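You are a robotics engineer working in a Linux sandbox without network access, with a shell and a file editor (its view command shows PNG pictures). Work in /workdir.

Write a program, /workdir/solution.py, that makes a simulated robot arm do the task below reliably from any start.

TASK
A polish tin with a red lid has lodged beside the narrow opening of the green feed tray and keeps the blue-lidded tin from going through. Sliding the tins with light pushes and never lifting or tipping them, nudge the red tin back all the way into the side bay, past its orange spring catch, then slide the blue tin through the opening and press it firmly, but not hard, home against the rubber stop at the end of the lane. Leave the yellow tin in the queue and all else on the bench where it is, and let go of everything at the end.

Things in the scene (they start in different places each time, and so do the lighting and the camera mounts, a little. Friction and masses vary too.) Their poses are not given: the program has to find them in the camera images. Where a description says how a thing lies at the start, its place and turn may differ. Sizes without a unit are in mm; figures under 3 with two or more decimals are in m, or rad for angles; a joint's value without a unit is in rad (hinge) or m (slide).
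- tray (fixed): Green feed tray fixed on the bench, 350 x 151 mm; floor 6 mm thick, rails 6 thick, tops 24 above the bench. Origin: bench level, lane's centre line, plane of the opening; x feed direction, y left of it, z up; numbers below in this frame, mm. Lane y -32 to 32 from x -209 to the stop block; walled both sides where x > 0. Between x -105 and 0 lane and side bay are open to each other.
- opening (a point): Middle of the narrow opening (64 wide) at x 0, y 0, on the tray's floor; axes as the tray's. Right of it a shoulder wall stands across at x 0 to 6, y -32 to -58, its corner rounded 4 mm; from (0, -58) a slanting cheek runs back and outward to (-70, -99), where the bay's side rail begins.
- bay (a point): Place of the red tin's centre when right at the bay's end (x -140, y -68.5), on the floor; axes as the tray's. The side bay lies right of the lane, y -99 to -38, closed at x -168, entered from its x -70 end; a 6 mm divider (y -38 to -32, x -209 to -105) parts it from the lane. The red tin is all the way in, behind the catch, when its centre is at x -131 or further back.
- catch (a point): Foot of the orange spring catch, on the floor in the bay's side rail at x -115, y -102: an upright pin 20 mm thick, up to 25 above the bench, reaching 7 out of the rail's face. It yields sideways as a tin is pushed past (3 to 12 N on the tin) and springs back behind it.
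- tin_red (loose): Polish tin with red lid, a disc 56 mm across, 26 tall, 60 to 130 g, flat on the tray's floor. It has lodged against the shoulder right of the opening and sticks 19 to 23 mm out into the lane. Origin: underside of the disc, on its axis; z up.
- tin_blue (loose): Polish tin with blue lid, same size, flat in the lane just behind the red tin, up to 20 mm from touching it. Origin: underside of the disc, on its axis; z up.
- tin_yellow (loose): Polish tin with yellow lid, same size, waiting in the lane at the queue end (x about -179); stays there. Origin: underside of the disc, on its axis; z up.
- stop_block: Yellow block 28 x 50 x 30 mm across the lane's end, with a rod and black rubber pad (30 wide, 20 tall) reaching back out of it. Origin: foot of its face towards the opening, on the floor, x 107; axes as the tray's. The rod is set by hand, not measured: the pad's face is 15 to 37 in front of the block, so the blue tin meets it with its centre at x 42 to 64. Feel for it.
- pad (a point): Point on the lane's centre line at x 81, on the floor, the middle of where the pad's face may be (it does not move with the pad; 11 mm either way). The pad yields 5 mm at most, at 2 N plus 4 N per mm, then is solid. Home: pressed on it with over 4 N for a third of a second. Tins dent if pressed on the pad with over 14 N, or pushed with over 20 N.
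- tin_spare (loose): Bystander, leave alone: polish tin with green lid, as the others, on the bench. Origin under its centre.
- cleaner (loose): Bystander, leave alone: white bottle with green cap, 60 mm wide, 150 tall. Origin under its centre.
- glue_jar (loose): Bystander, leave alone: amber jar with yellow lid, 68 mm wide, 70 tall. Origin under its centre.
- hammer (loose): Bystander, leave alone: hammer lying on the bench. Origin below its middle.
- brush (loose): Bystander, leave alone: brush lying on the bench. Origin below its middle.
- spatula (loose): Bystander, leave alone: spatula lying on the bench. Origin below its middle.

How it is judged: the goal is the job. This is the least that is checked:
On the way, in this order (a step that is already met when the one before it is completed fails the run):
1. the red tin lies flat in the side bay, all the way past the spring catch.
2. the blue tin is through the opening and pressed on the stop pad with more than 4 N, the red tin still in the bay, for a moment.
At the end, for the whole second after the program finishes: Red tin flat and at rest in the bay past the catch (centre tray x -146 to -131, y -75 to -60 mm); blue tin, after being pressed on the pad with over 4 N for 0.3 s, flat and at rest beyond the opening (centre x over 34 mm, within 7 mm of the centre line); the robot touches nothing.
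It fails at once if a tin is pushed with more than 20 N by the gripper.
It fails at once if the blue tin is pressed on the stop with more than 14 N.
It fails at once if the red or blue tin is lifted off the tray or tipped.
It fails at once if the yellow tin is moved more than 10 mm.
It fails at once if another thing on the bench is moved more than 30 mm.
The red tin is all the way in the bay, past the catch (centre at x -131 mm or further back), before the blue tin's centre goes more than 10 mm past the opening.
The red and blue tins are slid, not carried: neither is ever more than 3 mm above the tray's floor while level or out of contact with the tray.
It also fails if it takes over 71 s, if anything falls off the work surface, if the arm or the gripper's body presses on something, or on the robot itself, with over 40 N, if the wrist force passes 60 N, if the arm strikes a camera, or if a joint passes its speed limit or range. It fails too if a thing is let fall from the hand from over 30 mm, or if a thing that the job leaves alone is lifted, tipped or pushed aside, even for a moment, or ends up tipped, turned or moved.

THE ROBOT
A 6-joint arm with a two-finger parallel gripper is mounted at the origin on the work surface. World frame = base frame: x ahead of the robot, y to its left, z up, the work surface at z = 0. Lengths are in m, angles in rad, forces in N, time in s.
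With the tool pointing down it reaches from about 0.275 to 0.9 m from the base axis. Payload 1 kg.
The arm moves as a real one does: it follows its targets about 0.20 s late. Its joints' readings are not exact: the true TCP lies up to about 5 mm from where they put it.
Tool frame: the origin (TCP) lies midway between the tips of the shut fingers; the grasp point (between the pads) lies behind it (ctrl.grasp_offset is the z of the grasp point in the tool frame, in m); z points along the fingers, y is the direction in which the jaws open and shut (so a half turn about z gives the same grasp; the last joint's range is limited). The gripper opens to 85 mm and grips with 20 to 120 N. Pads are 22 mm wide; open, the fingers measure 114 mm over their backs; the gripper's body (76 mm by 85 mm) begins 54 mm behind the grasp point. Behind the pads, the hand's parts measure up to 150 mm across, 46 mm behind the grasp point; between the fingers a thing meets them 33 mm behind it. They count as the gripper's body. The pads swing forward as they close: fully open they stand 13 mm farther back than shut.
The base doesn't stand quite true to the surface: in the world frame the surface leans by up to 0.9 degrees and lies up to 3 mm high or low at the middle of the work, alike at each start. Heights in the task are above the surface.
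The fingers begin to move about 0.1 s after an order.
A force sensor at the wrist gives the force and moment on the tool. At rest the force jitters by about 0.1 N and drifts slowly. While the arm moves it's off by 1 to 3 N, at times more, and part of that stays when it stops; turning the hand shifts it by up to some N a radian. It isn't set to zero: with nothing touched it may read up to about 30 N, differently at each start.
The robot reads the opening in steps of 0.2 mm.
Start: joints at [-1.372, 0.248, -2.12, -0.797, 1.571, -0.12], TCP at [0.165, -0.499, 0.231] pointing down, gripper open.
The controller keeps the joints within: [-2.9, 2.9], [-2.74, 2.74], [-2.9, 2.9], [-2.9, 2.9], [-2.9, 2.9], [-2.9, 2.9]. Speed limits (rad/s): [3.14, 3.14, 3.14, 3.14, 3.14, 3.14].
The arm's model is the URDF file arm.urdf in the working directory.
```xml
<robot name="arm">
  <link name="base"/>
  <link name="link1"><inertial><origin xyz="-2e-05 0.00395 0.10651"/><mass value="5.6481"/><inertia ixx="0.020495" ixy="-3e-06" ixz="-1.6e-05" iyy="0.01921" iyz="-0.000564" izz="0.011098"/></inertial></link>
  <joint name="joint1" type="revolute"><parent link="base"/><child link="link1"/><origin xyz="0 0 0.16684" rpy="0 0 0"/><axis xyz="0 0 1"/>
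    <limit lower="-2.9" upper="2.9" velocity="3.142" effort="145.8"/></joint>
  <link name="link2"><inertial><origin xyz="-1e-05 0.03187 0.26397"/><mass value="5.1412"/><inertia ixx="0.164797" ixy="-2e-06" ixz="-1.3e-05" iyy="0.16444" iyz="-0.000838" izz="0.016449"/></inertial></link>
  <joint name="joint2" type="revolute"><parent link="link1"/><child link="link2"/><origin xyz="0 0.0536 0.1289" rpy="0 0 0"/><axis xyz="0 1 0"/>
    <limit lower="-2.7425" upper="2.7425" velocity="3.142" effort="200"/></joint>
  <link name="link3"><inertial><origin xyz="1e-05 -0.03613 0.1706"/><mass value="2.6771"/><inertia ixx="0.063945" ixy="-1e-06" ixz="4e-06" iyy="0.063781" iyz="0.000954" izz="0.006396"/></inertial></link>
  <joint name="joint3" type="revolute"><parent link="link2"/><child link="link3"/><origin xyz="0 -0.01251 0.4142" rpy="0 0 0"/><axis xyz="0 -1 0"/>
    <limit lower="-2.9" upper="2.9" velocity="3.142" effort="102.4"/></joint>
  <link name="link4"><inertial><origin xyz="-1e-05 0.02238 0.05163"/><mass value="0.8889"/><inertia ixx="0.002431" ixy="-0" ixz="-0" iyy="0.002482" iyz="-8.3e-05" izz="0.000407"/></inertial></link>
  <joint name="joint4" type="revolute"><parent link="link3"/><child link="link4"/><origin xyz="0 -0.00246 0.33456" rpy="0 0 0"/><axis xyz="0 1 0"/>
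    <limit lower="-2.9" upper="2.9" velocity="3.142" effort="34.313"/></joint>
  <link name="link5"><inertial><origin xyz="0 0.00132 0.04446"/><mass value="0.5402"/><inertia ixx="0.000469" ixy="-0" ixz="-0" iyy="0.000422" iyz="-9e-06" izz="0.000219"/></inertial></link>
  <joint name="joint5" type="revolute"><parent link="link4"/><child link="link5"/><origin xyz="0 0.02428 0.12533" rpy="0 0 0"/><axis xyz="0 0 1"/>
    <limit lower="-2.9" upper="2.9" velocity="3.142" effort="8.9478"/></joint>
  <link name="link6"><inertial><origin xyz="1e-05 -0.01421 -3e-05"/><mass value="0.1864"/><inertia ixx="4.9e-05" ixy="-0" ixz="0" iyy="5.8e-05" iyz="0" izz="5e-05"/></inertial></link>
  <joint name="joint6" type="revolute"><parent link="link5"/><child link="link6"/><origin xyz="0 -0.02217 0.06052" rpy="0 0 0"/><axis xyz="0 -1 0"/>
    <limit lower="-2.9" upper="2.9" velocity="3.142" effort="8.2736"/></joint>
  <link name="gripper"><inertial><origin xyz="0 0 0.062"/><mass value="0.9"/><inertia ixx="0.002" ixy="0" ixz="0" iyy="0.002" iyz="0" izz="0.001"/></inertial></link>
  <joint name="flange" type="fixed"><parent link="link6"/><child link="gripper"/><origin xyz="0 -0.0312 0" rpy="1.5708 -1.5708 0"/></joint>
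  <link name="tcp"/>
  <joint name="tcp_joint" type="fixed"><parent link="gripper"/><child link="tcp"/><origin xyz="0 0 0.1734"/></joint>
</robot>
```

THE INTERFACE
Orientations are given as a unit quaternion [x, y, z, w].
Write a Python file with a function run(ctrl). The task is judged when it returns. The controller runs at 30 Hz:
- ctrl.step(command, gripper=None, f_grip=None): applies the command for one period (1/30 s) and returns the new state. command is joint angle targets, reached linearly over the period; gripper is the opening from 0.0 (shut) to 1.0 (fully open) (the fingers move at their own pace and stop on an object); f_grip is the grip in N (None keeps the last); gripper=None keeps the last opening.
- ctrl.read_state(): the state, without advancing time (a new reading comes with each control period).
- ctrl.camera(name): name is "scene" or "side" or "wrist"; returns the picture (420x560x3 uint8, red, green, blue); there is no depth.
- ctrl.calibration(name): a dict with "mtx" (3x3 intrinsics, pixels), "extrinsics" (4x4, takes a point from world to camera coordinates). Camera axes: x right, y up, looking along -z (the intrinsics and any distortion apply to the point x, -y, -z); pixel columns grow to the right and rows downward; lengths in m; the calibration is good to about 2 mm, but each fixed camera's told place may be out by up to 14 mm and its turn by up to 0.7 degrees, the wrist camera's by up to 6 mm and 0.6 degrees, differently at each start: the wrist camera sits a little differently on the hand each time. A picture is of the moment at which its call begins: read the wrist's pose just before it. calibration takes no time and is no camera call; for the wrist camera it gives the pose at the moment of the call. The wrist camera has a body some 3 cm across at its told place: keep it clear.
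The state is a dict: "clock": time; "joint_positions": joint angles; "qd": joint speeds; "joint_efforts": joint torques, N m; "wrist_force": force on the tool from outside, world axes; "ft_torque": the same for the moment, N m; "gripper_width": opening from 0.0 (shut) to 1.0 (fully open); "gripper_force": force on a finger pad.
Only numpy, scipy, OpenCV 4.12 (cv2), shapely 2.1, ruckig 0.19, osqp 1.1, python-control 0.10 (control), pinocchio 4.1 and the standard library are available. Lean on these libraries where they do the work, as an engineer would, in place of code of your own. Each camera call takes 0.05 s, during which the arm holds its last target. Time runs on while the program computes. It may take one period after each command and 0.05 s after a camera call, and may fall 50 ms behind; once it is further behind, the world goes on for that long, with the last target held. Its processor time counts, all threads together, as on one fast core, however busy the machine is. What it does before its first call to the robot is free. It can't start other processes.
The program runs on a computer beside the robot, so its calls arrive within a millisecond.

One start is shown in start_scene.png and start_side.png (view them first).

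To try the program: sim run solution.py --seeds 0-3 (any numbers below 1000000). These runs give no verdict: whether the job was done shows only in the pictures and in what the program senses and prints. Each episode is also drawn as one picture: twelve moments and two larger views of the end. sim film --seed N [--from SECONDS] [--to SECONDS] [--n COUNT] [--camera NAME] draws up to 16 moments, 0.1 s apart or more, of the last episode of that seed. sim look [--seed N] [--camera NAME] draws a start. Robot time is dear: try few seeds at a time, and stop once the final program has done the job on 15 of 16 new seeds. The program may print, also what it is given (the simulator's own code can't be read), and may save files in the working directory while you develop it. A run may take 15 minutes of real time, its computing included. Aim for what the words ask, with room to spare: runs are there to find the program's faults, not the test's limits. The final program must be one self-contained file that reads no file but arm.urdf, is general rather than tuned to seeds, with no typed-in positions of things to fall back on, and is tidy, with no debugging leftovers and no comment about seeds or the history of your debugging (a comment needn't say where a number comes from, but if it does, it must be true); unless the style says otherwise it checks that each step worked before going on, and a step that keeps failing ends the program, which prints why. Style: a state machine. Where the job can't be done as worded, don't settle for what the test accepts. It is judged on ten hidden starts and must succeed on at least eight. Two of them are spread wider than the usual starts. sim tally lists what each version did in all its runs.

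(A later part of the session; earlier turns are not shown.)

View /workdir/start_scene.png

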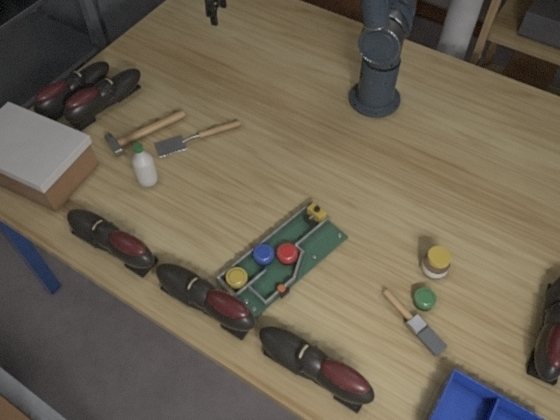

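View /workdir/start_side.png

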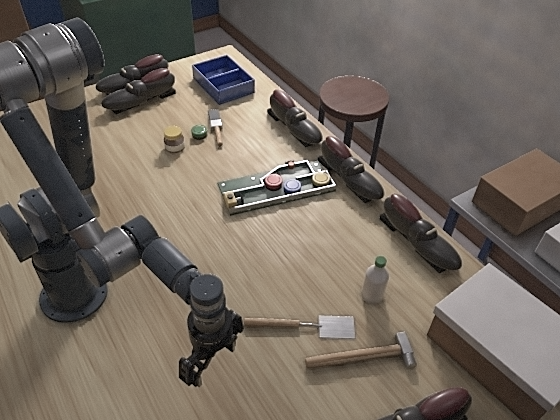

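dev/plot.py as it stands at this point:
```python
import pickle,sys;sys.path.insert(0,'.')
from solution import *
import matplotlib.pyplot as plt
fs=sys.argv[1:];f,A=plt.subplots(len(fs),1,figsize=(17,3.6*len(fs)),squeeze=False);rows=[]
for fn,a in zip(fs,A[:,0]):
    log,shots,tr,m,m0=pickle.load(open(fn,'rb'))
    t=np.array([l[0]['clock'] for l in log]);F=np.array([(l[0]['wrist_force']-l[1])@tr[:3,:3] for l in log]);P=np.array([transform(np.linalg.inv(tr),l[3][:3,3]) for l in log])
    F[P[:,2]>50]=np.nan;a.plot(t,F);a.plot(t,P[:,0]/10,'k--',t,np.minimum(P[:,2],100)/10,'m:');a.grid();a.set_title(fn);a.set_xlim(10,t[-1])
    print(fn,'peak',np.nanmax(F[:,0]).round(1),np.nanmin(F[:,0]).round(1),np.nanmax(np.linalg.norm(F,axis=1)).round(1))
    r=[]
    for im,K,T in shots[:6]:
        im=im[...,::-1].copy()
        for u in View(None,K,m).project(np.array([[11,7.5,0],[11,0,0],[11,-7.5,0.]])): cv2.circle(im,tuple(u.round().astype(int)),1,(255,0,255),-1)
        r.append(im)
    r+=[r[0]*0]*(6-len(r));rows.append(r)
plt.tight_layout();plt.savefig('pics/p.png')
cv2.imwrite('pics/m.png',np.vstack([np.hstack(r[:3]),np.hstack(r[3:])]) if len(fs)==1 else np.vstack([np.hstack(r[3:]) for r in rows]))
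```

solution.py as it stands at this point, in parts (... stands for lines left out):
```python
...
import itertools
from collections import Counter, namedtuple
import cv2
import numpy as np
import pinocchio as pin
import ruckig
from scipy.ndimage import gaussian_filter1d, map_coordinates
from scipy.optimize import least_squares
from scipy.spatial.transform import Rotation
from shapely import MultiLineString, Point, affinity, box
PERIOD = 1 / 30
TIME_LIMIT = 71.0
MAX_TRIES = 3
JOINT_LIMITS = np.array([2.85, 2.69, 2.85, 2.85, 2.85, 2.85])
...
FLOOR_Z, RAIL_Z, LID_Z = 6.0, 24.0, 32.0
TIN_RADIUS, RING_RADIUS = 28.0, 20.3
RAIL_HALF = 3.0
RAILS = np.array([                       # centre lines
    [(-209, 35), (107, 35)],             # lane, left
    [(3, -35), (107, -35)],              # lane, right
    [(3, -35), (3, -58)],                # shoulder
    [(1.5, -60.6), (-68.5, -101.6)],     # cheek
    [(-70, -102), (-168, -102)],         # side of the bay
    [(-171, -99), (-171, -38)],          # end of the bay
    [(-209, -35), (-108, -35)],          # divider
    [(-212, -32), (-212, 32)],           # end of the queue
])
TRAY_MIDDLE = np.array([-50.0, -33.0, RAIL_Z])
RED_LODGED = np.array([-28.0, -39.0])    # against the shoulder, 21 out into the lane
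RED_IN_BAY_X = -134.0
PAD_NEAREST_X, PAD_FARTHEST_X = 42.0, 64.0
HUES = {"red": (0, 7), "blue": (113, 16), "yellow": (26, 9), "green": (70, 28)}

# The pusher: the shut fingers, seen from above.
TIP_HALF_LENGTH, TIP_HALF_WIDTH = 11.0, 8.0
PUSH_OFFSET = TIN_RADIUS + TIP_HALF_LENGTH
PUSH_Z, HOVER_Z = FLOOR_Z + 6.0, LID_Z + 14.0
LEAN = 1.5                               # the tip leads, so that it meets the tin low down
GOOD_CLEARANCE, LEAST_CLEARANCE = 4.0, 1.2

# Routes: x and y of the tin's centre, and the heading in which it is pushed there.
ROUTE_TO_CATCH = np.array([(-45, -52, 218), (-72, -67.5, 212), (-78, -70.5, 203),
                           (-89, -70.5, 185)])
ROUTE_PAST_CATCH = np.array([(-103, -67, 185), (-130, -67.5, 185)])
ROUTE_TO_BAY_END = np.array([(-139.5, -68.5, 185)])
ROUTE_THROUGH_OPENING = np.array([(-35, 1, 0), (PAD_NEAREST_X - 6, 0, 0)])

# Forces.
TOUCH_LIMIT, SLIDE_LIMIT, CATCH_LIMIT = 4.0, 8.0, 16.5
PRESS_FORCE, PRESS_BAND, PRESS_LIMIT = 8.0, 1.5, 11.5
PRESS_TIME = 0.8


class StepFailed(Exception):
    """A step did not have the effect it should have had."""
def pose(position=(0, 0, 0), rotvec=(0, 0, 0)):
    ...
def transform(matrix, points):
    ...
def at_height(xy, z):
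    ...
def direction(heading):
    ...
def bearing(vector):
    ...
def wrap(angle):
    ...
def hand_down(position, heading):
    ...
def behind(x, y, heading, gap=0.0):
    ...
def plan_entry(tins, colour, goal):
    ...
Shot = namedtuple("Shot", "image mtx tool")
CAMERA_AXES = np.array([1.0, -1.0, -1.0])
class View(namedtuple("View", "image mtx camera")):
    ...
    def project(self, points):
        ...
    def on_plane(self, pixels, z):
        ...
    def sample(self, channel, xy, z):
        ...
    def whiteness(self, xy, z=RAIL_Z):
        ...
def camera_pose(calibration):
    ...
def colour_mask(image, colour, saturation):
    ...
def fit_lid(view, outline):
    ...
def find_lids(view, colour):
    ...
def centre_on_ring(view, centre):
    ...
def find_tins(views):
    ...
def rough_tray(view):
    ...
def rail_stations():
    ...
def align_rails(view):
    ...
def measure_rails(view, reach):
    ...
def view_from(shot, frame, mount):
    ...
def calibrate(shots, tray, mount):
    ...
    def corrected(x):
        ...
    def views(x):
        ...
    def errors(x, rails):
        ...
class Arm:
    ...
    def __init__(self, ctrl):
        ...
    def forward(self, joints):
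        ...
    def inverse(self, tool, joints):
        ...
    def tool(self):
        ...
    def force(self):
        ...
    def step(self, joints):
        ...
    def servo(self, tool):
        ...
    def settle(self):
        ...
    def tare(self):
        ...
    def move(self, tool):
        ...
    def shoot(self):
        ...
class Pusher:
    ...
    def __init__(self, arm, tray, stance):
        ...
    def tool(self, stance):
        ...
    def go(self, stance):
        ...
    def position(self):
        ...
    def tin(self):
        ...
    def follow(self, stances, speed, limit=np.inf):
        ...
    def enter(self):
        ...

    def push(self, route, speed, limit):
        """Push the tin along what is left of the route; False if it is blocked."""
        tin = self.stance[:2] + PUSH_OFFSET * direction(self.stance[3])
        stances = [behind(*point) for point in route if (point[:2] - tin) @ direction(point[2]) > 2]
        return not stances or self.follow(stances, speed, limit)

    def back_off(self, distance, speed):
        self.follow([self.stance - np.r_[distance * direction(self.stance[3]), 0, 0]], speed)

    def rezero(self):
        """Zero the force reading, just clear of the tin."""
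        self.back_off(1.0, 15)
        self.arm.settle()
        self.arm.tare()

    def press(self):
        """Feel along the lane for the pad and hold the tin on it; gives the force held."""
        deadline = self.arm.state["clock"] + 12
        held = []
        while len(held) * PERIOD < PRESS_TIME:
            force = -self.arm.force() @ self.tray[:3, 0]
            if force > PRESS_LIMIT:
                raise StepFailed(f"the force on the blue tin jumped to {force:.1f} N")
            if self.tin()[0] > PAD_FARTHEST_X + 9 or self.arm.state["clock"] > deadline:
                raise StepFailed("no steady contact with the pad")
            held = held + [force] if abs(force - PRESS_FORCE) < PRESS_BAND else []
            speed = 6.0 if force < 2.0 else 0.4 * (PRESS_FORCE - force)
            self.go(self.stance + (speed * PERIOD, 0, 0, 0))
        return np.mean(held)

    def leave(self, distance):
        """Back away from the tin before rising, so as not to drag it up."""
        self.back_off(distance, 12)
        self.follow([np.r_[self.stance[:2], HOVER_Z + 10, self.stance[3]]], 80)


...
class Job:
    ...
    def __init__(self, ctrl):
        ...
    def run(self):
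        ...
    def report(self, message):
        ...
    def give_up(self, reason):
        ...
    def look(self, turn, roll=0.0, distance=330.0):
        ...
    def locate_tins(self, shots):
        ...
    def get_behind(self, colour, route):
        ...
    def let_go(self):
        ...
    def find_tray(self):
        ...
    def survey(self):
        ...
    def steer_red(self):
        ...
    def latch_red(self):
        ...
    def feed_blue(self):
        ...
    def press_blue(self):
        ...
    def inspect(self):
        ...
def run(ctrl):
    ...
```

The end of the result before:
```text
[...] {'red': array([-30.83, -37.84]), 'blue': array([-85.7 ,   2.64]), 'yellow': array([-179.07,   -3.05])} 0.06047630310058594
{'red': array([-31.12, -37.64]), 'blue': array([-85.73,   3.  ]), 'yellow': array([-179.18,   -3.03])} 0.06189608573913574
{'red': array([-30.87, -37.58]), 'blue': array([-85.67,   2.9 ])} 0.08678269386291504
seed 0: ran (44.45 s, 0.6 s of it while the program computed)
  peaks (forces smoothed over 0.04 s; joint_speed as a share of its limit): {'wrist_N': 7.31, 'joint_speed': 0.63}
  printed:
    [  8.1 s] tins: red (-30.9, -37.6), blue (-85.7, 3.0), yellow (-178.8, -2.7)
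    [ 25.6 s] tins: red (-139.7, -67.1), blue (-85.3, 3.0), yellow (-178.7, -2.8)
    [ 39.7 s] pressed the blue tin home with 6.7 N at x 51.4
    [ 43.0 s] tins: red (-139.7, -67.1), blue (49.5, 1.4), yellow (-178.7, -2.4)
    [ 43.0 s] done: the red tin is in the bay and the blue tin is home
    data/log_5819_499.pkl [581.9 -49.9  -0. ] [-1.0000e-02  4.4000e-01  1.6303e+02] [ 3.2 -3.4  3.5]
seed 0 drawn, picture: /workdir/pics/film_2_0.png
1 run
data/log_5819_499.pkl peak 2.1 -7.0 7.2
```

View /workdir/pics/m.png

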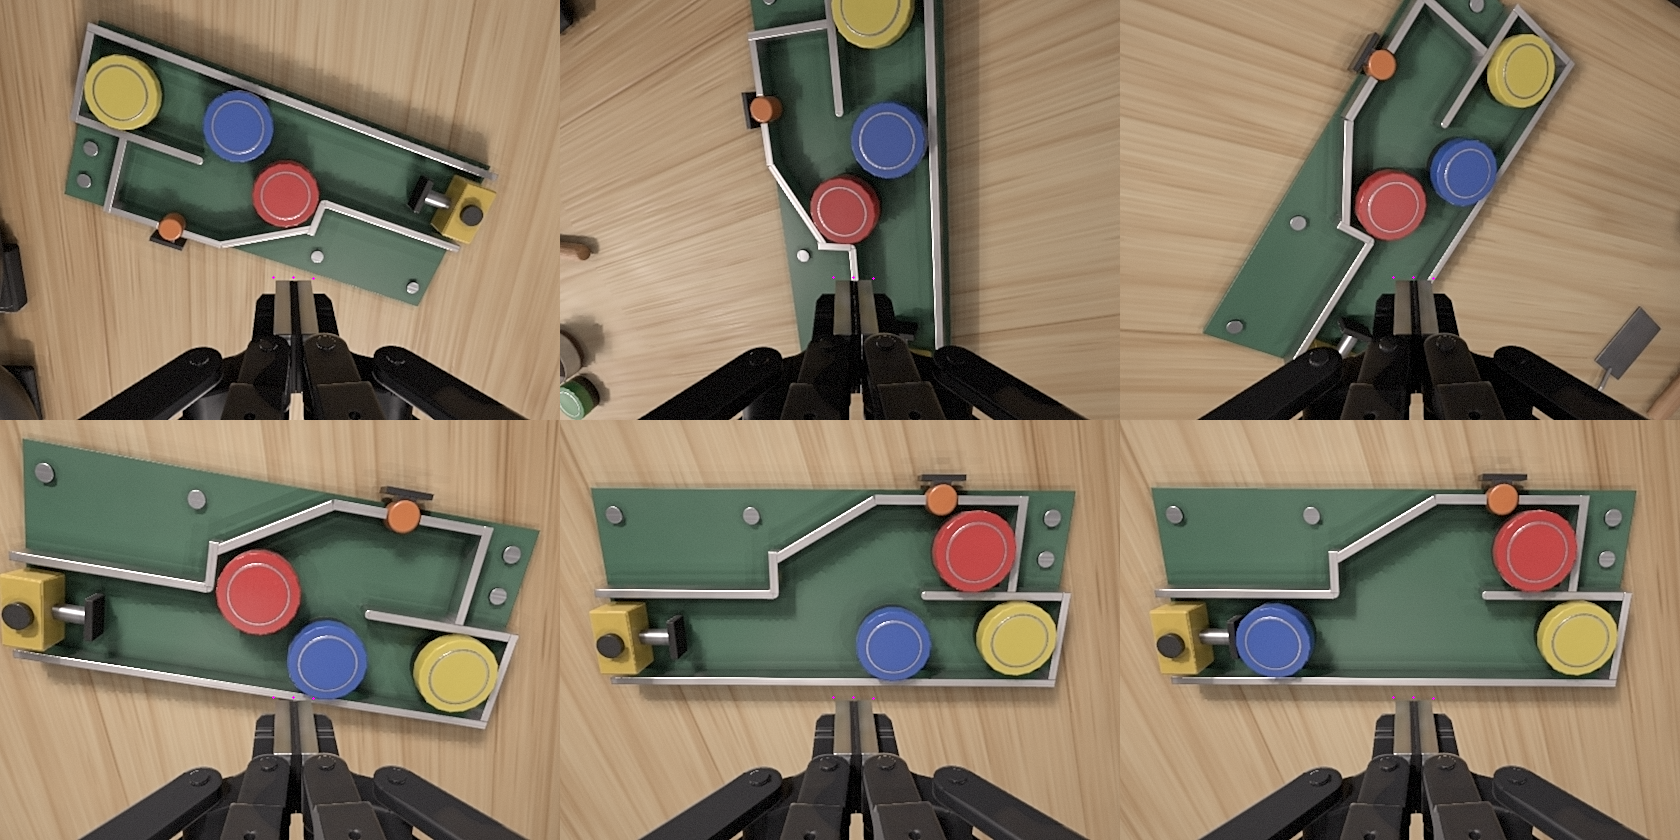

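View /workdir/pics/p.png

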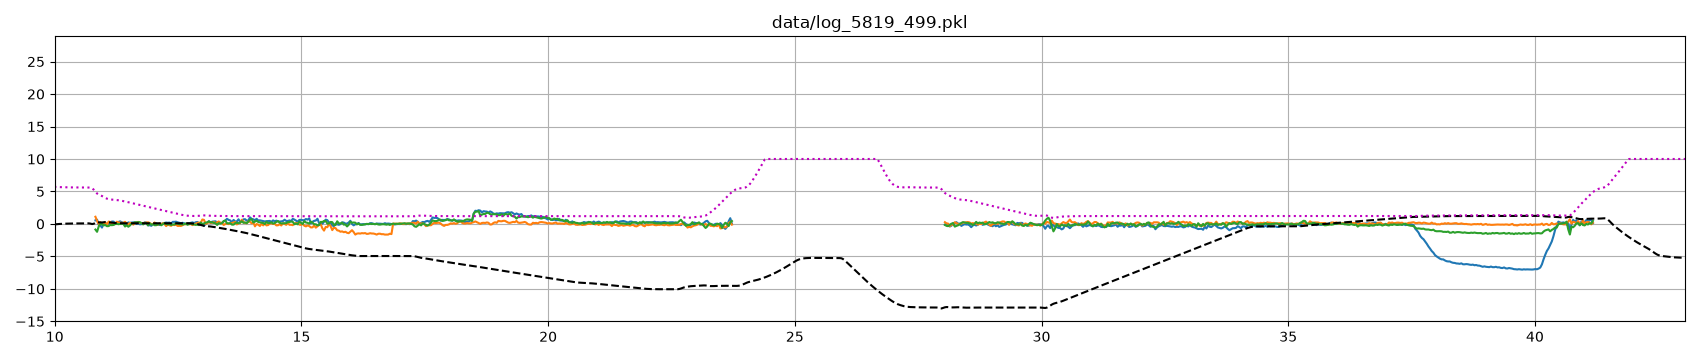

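```bash
cd /workdir; cat > dev/plot2.py <<'EOF'
import pickle,sys;sys.path.insert(0,'.')
from solution import *
import matplotlib.pyplot as plt
f,A=plt.subplots(2*len(sys.argv[1:]),1,figsize=(18,12),sharex=True)
for i,fn in enumerate(sys.argv[1:]):
    a=A[2*i:]
    log,shots,tr,m,m0=pickle.load(open(fn,'rb'))
    t=np.array([l[0]['clock'] for l in log]);F=np.array([(l[0]['wrist_force']-l[1])@tr[:3,:3] for l in log]);P=np.array([transform(np.linalg.inv(tr),l[3][:3,3]) for l in log])
    S=np.array([l[2] if l[2] is not None else [np.nan]*4 for l in log]);F[P[:,2]>50]=np.nan
    a[0].plot(t,F);a[1].plot(t,P-S[:,:3]);a[1].set_ylim(-4,4);a[0].set_xlim(10,t[-1])
for x in A:x.grid()
plt.tight_layout();plt.savefig('pics/p2.png')
EOF
python3 dev/plot2.py data/log*; sim film --seed 0 --from 36 --to 41.5 --n 6 --camera wrist
```

View /workdir/pics/p2.png

```text
picture: /workdir/pics/part_0_0.png
```

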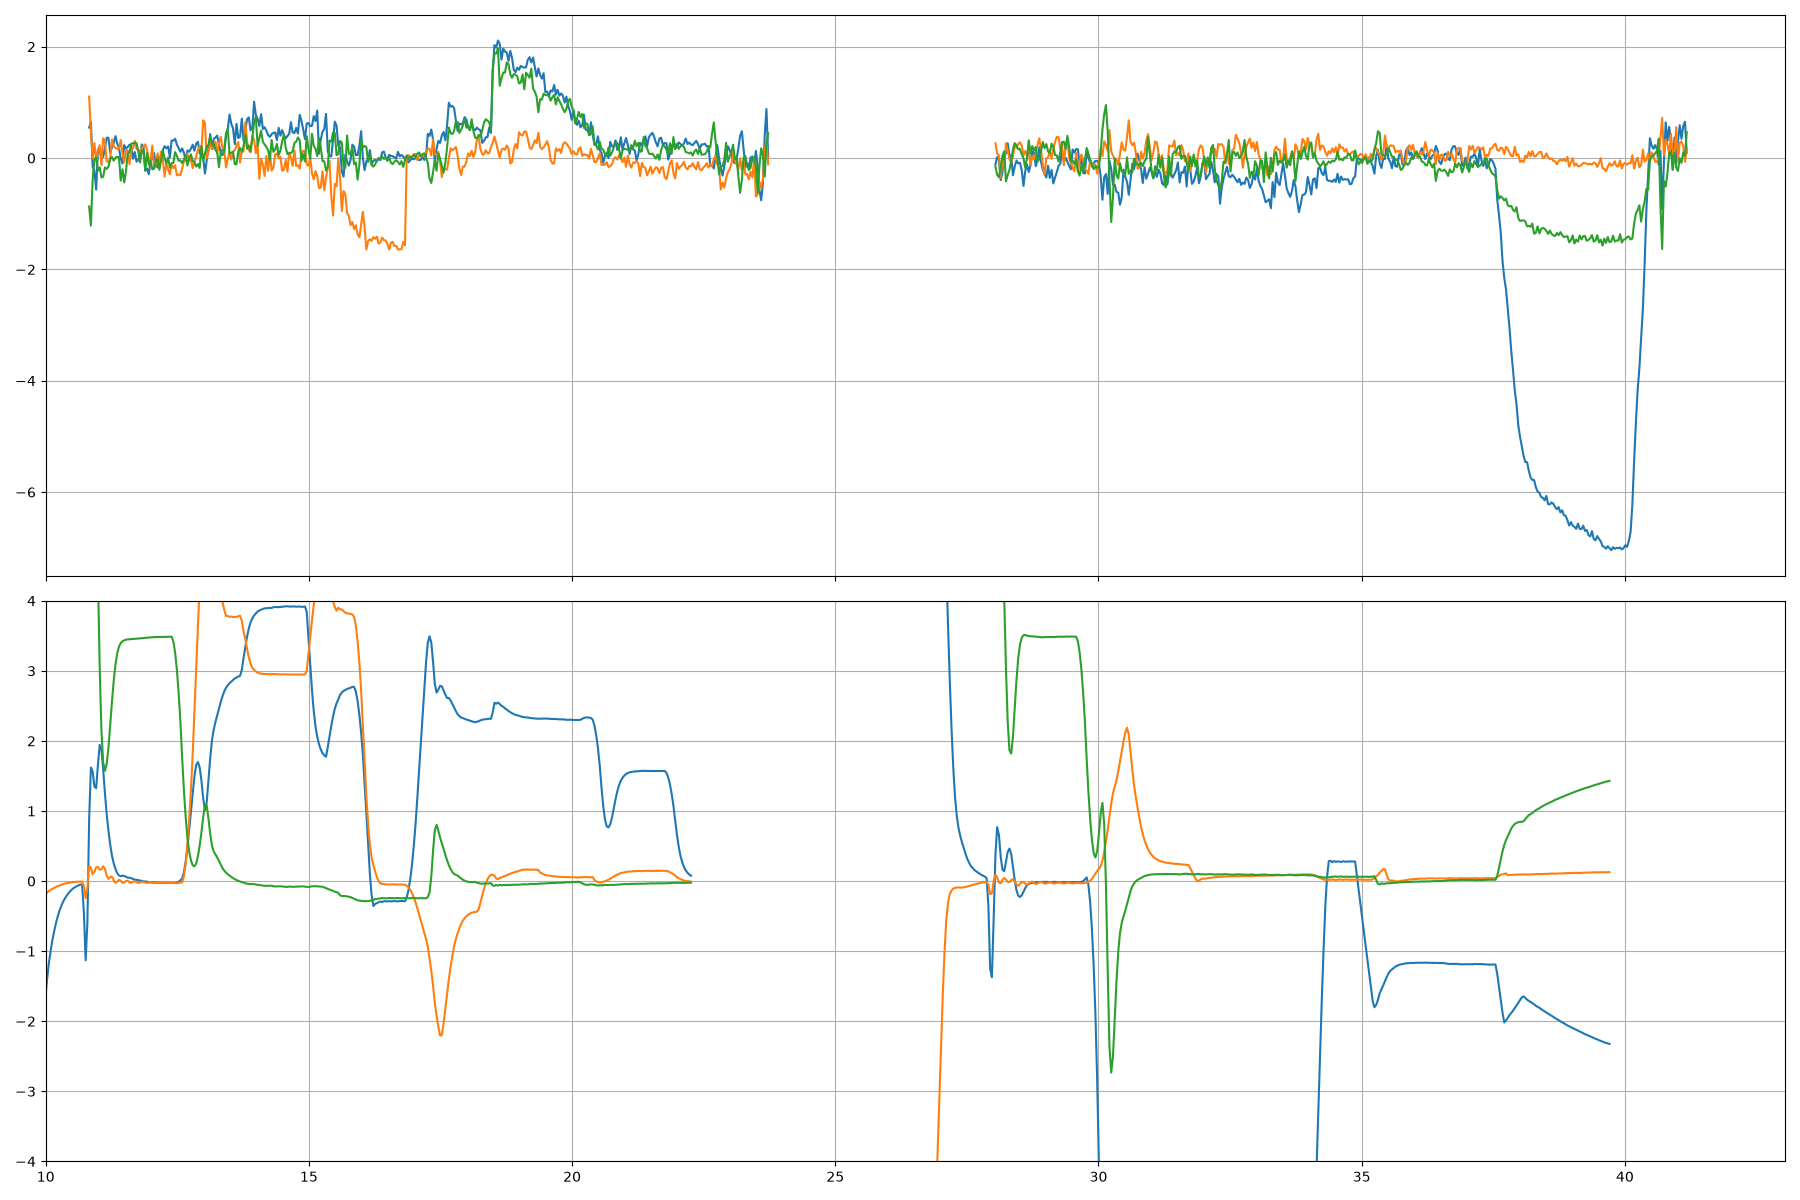

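```bash
cd /workdir; python3 - <<'EOF'
s=open('solution.py').read()
def rep(a,b):
    global s
    assert a in s,a
    s=s.replace(a,b)
rep("FLOOR_Z + 6.0","FLOOR_Z + 8.0")
rep("4.0, 8.0, 16.5","4.0, 8.0, 16.0")
rep('''    def back_off(self, distance, speed):
        self.follow([self.stance - np.r_[distance * direction(self.stance[3]), 0, 0]], speed)

    def rezero(self):
        """Zero the force reading, just clear of the tin."""
        self.back_off(1.0, 15)
''','''    def rezero(self):
        """Stop and zero the force reading, where the tin is still free to slide."""
''')
rep("        self.back_off(distance, 12)\n","        self.follow([self.stance - np.r_[distance * direction(self.stance[3]), 0, 0]], 12)\n")
rep('''0.4 * (PRESS_FORCE - force)
            self.go(self.stance + (speed * PERIOD, 0, 0, 0))''','''0.7 * (PRESS_FORCE - force)
            # Under load, joint friction makes the tip ride up, which would tilt the tin.
            climb = 3.5 * (PUSH_Z - self.position()[2])
            self.go(self.stance + PERIOD * np.array([speed, 0, climb, 0]))''')
open('solution.py','w').write(s)
EOF
sed -i 's/a\[1\].plot(t,P-S\[:,:3\])/a[1].plot(t,P[:,:2]-S[:,:2],t,P[:,2]-PUSH_Z)/' dev/plot2.py
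mkdir -p data/old; mv data/log* data/old; cat solution.py dev/tail.py > dev/logged.py; sim run dev/logged.py --seeds 1-3; python3 dev/plot.py data/log*;python3 dev/plot2.py data/log*
```

View /workdir/pics/m.png

View /workdir/pics/p2.png

```text
seed 1: ran (56.32 s, 0.52 s of it while the program computed)
  peaks (forces smoothed over 0.04 s; joint_speed as a share of its limit): {'wrist_N': 7.5, 'joint_speed': 0.63}
  printed:
    [  8.3 s] tins: red (-34.4, -39.7), blue (-85.4, -0.8), yellow (-179.0, 1.1)
    [ 25.2 s] tins: red (-140.2, -67.2), blue (-85.7, -0.7), yellow (-179.2, 2.4)
    [ 38.8 s] pressed the blue tin home with 7.0 N at x 44.6
    [ 42.2 s] tins: red (-140.4, -67.0), blue (37.1, 0.4), yellow (-178.3, 2.0)
    [ 51.5 s] pressed the blue tin home with 7.0 N at x 44.7
    [ 55.0 s] tins: red (-140.1, -67.1), blue (37.8, 0.7), yellow (-178.3, 2.0)
    [ 55.0 s] done: the red tin is in the bay and the blue tin is home
    data/log_5975_563.pkl [ 5.975e+02 -5.630e+01 -3.000e-01] [   0.17    0.46 -165.01] [2.7 2.7 2.6]
seed 2: ran (46.93 s, 0.75 s of it while the program computed)
  peaks (forces smoothed over 0.04 s; joint_speed as a share of its limit): {'wrist_N': 7.68, 'joint_speed': 0.63}
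  printed:
    [  8.3 s] tins: red (-32.5, -38.5), blue (-88.8, 1.9), yellow (-179.7, 1.4)
    [ 25.4 s] tins: red (-140.0, -67.2), blue (-88.8, 2.3), yellow (-179.7, 1.6)
    [ 42.0 s] pressed the blue tin home with 7.0 N at x 63.6
    [ 45.5 s] tins: red (-140.0, -67.1), blue (56.6, 1.4), yellow (-179.6, 1.3)
    [ 45.5 s] done: the red tin is in the bay and the blue tin is home
    data/log_5755_321.pkl [ 5.755e+02  3.210e+01 -5.000e-01] [ -0.18   0.38 165.75] [ 4.5 -1.   0.8]
seed 3: ran (44.31 s, 0.59 s of it while the program computed)
  peaks (forces smoothed over 0.04 s; joint_speed as a share of its limit): {'wrist_N': 7.54, 'joint_speed': 0.63}
  printed:
    [  8.2 s] tins: red (-36.2, -39.6), blue (-83.3, -0.4), yellow (-179.7, 0.9)
    [ 25.3 s] tins: red (-140.2, -66.8), blue (-83.1, -0.1), yellow (-179.6, 1.1)
    [ 39.5 s] pressed the blue tin home with 7.0 N at x 50.1
    [ 43.0 s] tins: red (-140.0, -66.8), blue (43.7, -0.2), yellow (-179.6, 1.0)
    [ 43.0 s] done: the red tin is in the bay and the blue tin is home
    data/log_5532_448.pkl [553.3 -44.9  -0.6] [-4.0000e-02  4.1000e-01 -1.7795e+02] [-0.2 -0.8  3.8]
seed 1 drawn, picture: /workdir/pics/film_5_1.png
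seed 2 drawn, picture: /workdir/pics/film_5_2.png
seed 3 drawn, picture: /workdir/pics/film_5_3.png
3 run
data/log_5532_448.pkl peak 2.1 -7.3 7.3
data/log_5755_321.pkl peak 2.2 -7.4 7.4
data/log_5975_563.pkl peak 2.2 -7.5 7.5
```

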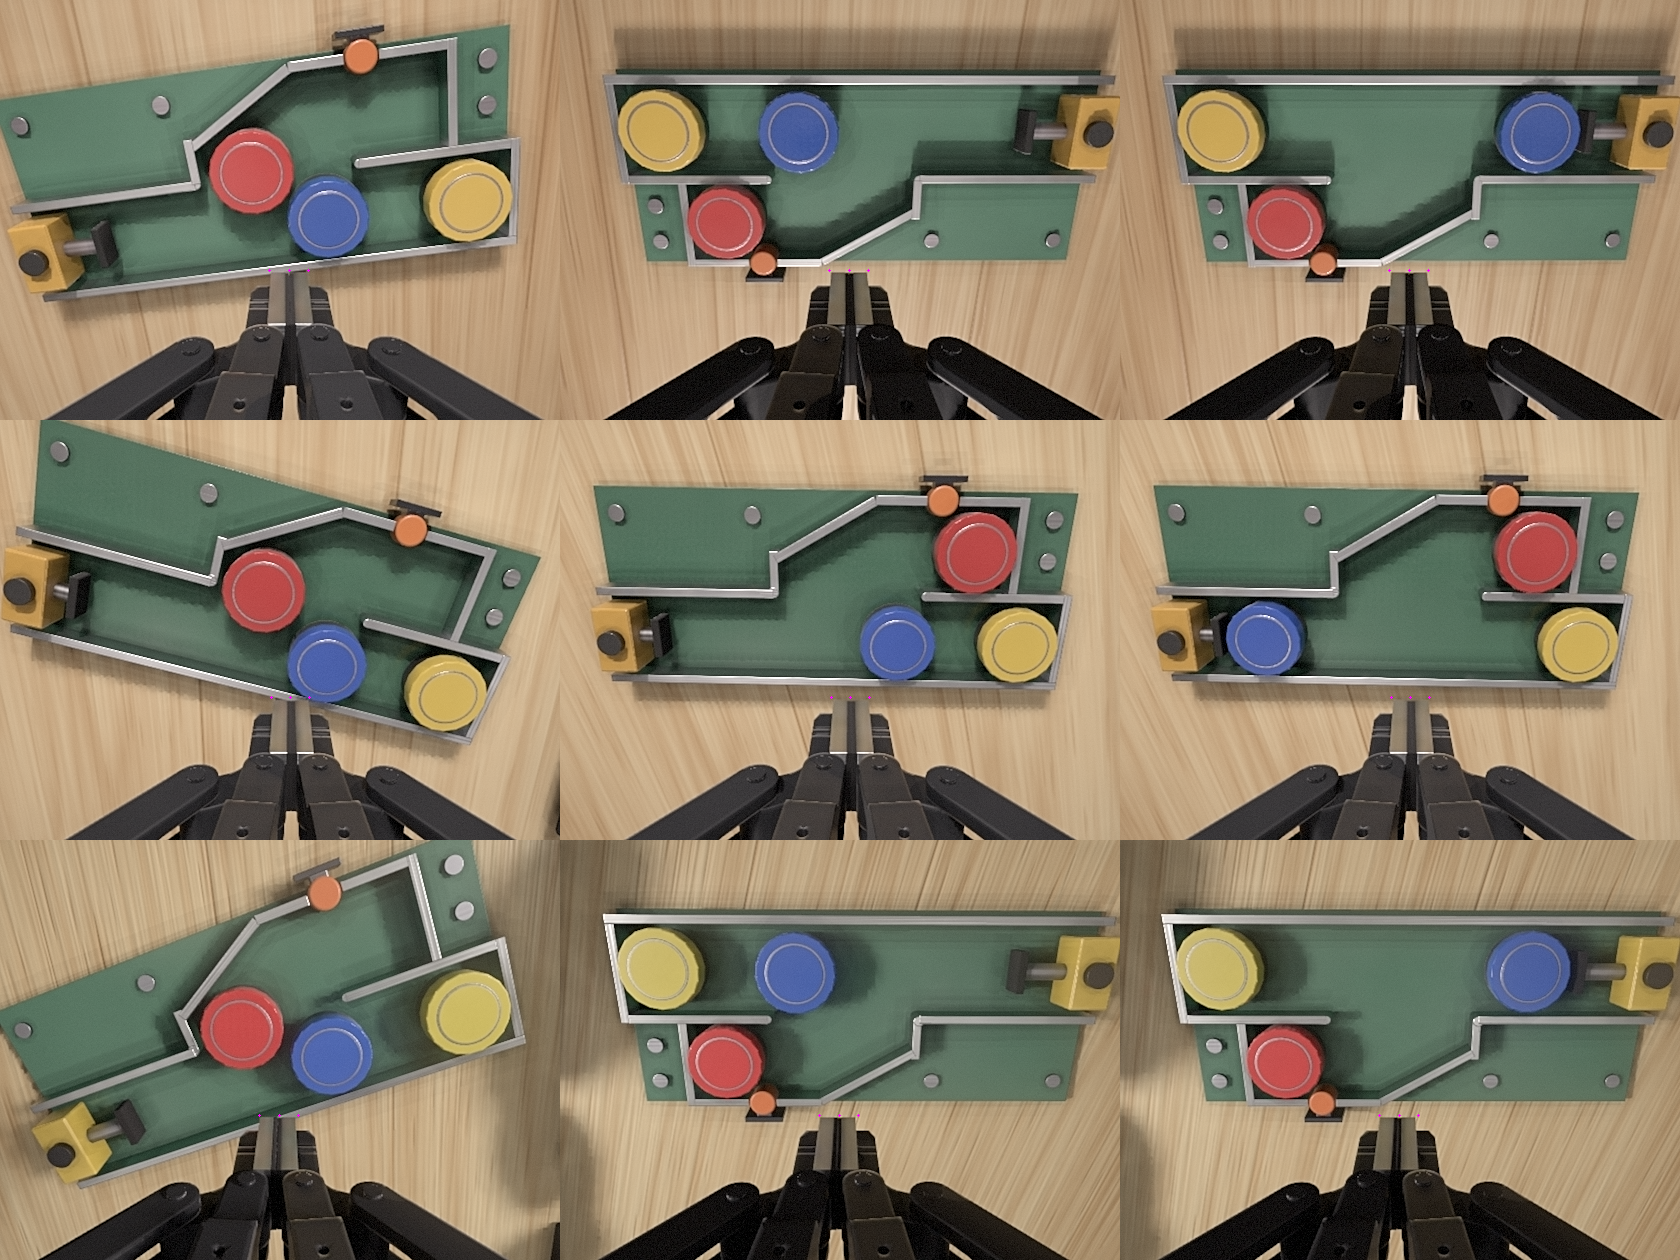

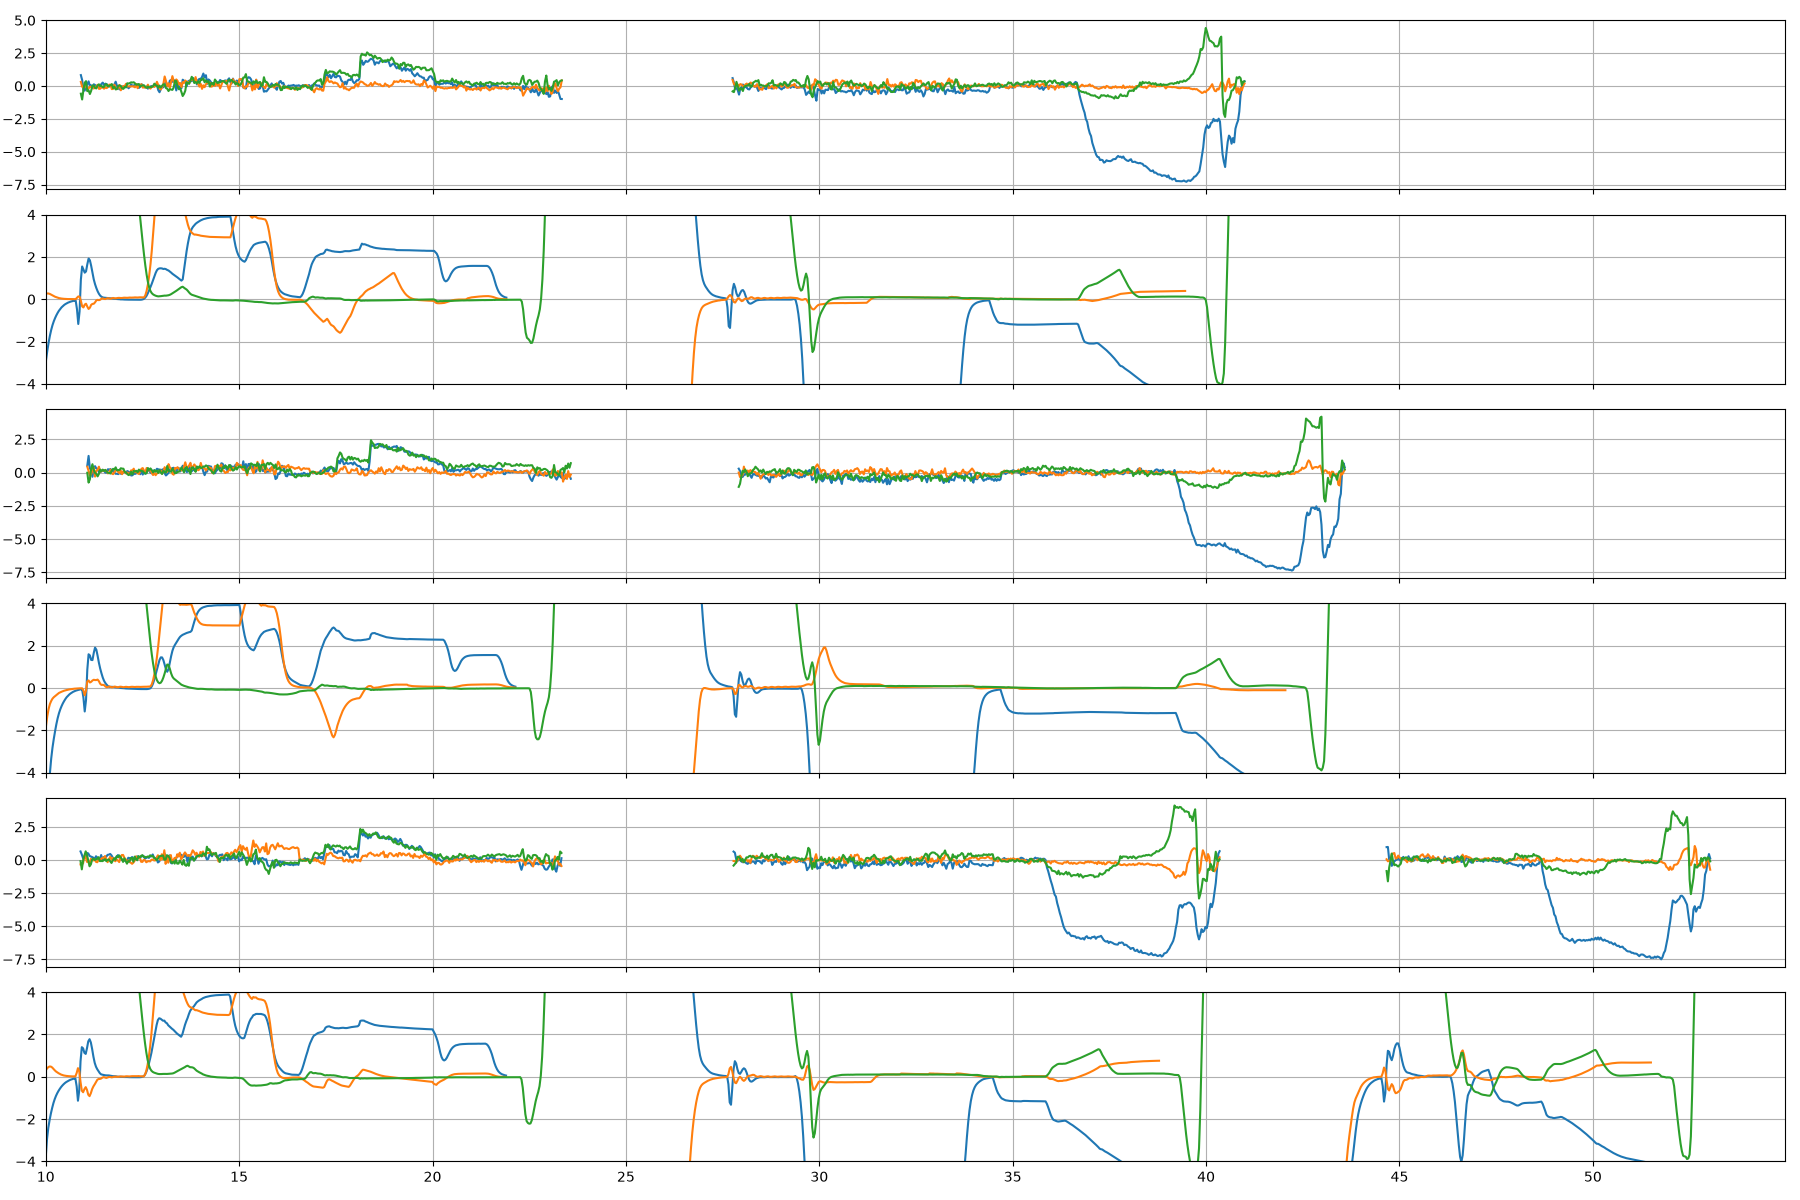

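```bash
cd /workdir; cat > dev/tr.py <<'EOF'
import pickle,sys;sys.path.insert(0,'.')
from solution import *
np.set_printoptions(precision=2,suppress=True)
log,shots,tr,m,m0=pickle.load(open(sys.argv[1],'rb'))
for l in log[::4]:
    t=l[0]['clock']
    if float(sys.argv[2])<t<float(sys.argv[3]): print(round(t,2),l[2],transform(np.linalg.inv(tr),l[3][:3,3]),(l[0]['wrist_force']-l[1])@tr[:3,:3],l[0]['qd'][1:4]*1000)
EOF
python3 dev/tr.py data/log_5532_448.pkl 36.4 41; sim film --seed 3 --from 40.2 --to 41.1 --n 9 --camera wrist
```

```text
36.52 [ 9.8  0.  14.   0. ] [ 8.64  0.   13.99] [0.02 0.07 0.15] [ -3.95 -19.07 -14.5 ]
36.66 [10.6   0.   14.01  0.  ] [ 9.44 -0.   13.99] [ 0.25 -0.13  0.2 ] [ -0.1  -18.85 -12.6 ]
36.79 [11.4   0.   13.97  0.  ] [ 9.67 -0.02 14.31] [-1.4   0.1  -0.46] [ -1.37 -14.21 -24.91]
36.92 [12.07  0.   13.77  0.  ] [10.   -0.04 14.58] [-2.72 -0.   -0.58] [ -0.81 -16.67 -20.18]
37.06 [12.5   0.   13.48  0.  ] [10.4  -0.08 14.68] [-4.33  0.04 -0.72] [  1.49 -11.62 -19.78]
37.19 [12.8   0.   13.15  0.  ] [10.73 -0.05 14.76] [-5.39 -0.19 -0.84] [  2.04  -7.6  -14.81]
37.33 [13.03  0.   12.76  0.  ] [10.78  0.01 14.91] [-5.64 -0.11 -0.73] [ -2.86  -7.08 -11.47]
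37.46 [13.25  0.   12.31  0.  ] [10.78  0.07 15.06] [-5.7  -0.03 -0.7 ] [  0.    -4.8  -10.87]
37.59 [13.46  0.   11.79  0.  ] [10.74  0.13 15.21] [-5.58 -0.06 -0.87] [ -0.44  -5.29 -11.31]
37.73 [13.69  0.   11.2   0.  ] [10.68  0.22 15.37] [-5.32 -0.09 -0.92] [ -0.02  -5.52 -14.14]
37.86 [13.94  0.   10.58  0.  ] [10.73  0.27 15.07] [-5.36  0.04 -0.76] [  9.91  -5.08 -14.25]
37.99 [14.16  0.   10.16  0.  ] [10.78  0.3  14.61] [-5.71 -0.11 -0.45] [ 10.14  -3.51 -18.62]
38.12 [14.38  0.    9.94  0.  ] [10.81  0.32 14.27] [-5.78 -0.16 -0.39] [  6.99  -4.74 -11.  ]
38.26 [14.59  0.    9.85  0.  ] [10.83  0.35 14.11] [-5.88  0.02 -0.04] [ -0.52  -0.47 -11.65]
38.39 [14.78  0.    9.8   0.  ] [10.84  0.36 14.11] [-6.07 -0.11  0.21] [-2.71 -5.41 -5.22]
38.52 [14.96  0.    9.75  0.  ] [10.9   0.36 14.11] [-6.34  0.04  0.29] [-1.96 -2.14 -5.63]
38.66 [15.11  0.    9.69  0.  ] [10.97  0.37 14.12] [-6.6  -0.01  0.13] [ 0.45  0.35 -3.58]
38.79 [15.23  0.    9.64  0.  ] [11.02  0.37 14.12] [-6.73 -0.02  0.08] [ 0.62 -0.56 -3.77]
38.92 [15.35  0.    9.58  0.  ] [11.07  0.37 14.12] [-6.81 -0.05  0.09] [ 2.34  1.2  -1.68]
39.06 [15.45  0.    9.52  0.  ] [11.1   0.38 14.13] [-7.03 -0.06  0.18] [ 1.83 -0.99 -3.85]
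39.19 [15.54  0.    9.46  0.  ] [11.12  0.38 14.13] [-7.05 -0.09  0.23] [-1.74 -1.39 -4.41]
39.33 [15.62  0.    9.41  0.  ] [11.13  0.39 14.13] [-7.25 -0.17  0.34] [ 0.74 -0.55 -4.92]
39.46 [15.69  0.    9.35  0.  ] [11.14  0.39 14.13] [-7.25 -0.15  0.36] [-1.71 -2.61 -6.19]
39.59 None [11.14  0.39 14.12] [-7.23 -0.2   0.7 ] [-0.36 -0.36 -0.41]
39.73 None [11.13  0.39 14.11] [-6.87 -0.25  1.38] [ 3.83 -4.55 -1.89]
39.86 None [11.12  0.4  14.08] [-5.94 -0.45  2.81] [-1.64  4.49  7.84]
39.99 None [10.44  0.82 13.96] [-3.21 -0.48  4.42] [ 0.14 33.13 58.06]
40.12 None [10.41  1.11 11.89] [-2.82 -0.02  3.42] [25.65 39.84 54.27]
40.26 None [10.28  1.22 10.26] [-2.6  -0.4   3.03] [14.81 17.3  32.38]
40.39 None [10.33  1.21  9.94] [-3.94  0.29  3.76] [-15.53   9.65  53.84]
40.52 None [10.28  0.38 14.04] [-5.13 -0.1  -1.34] [-173.87   -7.27  133.08]
40.66 None [ 9.08  0.73 23.77] [-4.39  0.09 -0.35] [-216.11  -26.34  184.21]
40.79 None [ 9.57  0.5  34.68] [-2.9  -0.51  0.66] [-241.67  -42.75  205.34]
40.92 None [11.03  0.23 44.76] [-0.17 -0.33  0.05] [-203.07  -31.28  197.83]
picture: /workdir/pics/part_1_3.png
```

View /workdir/pics/part_1_3.png

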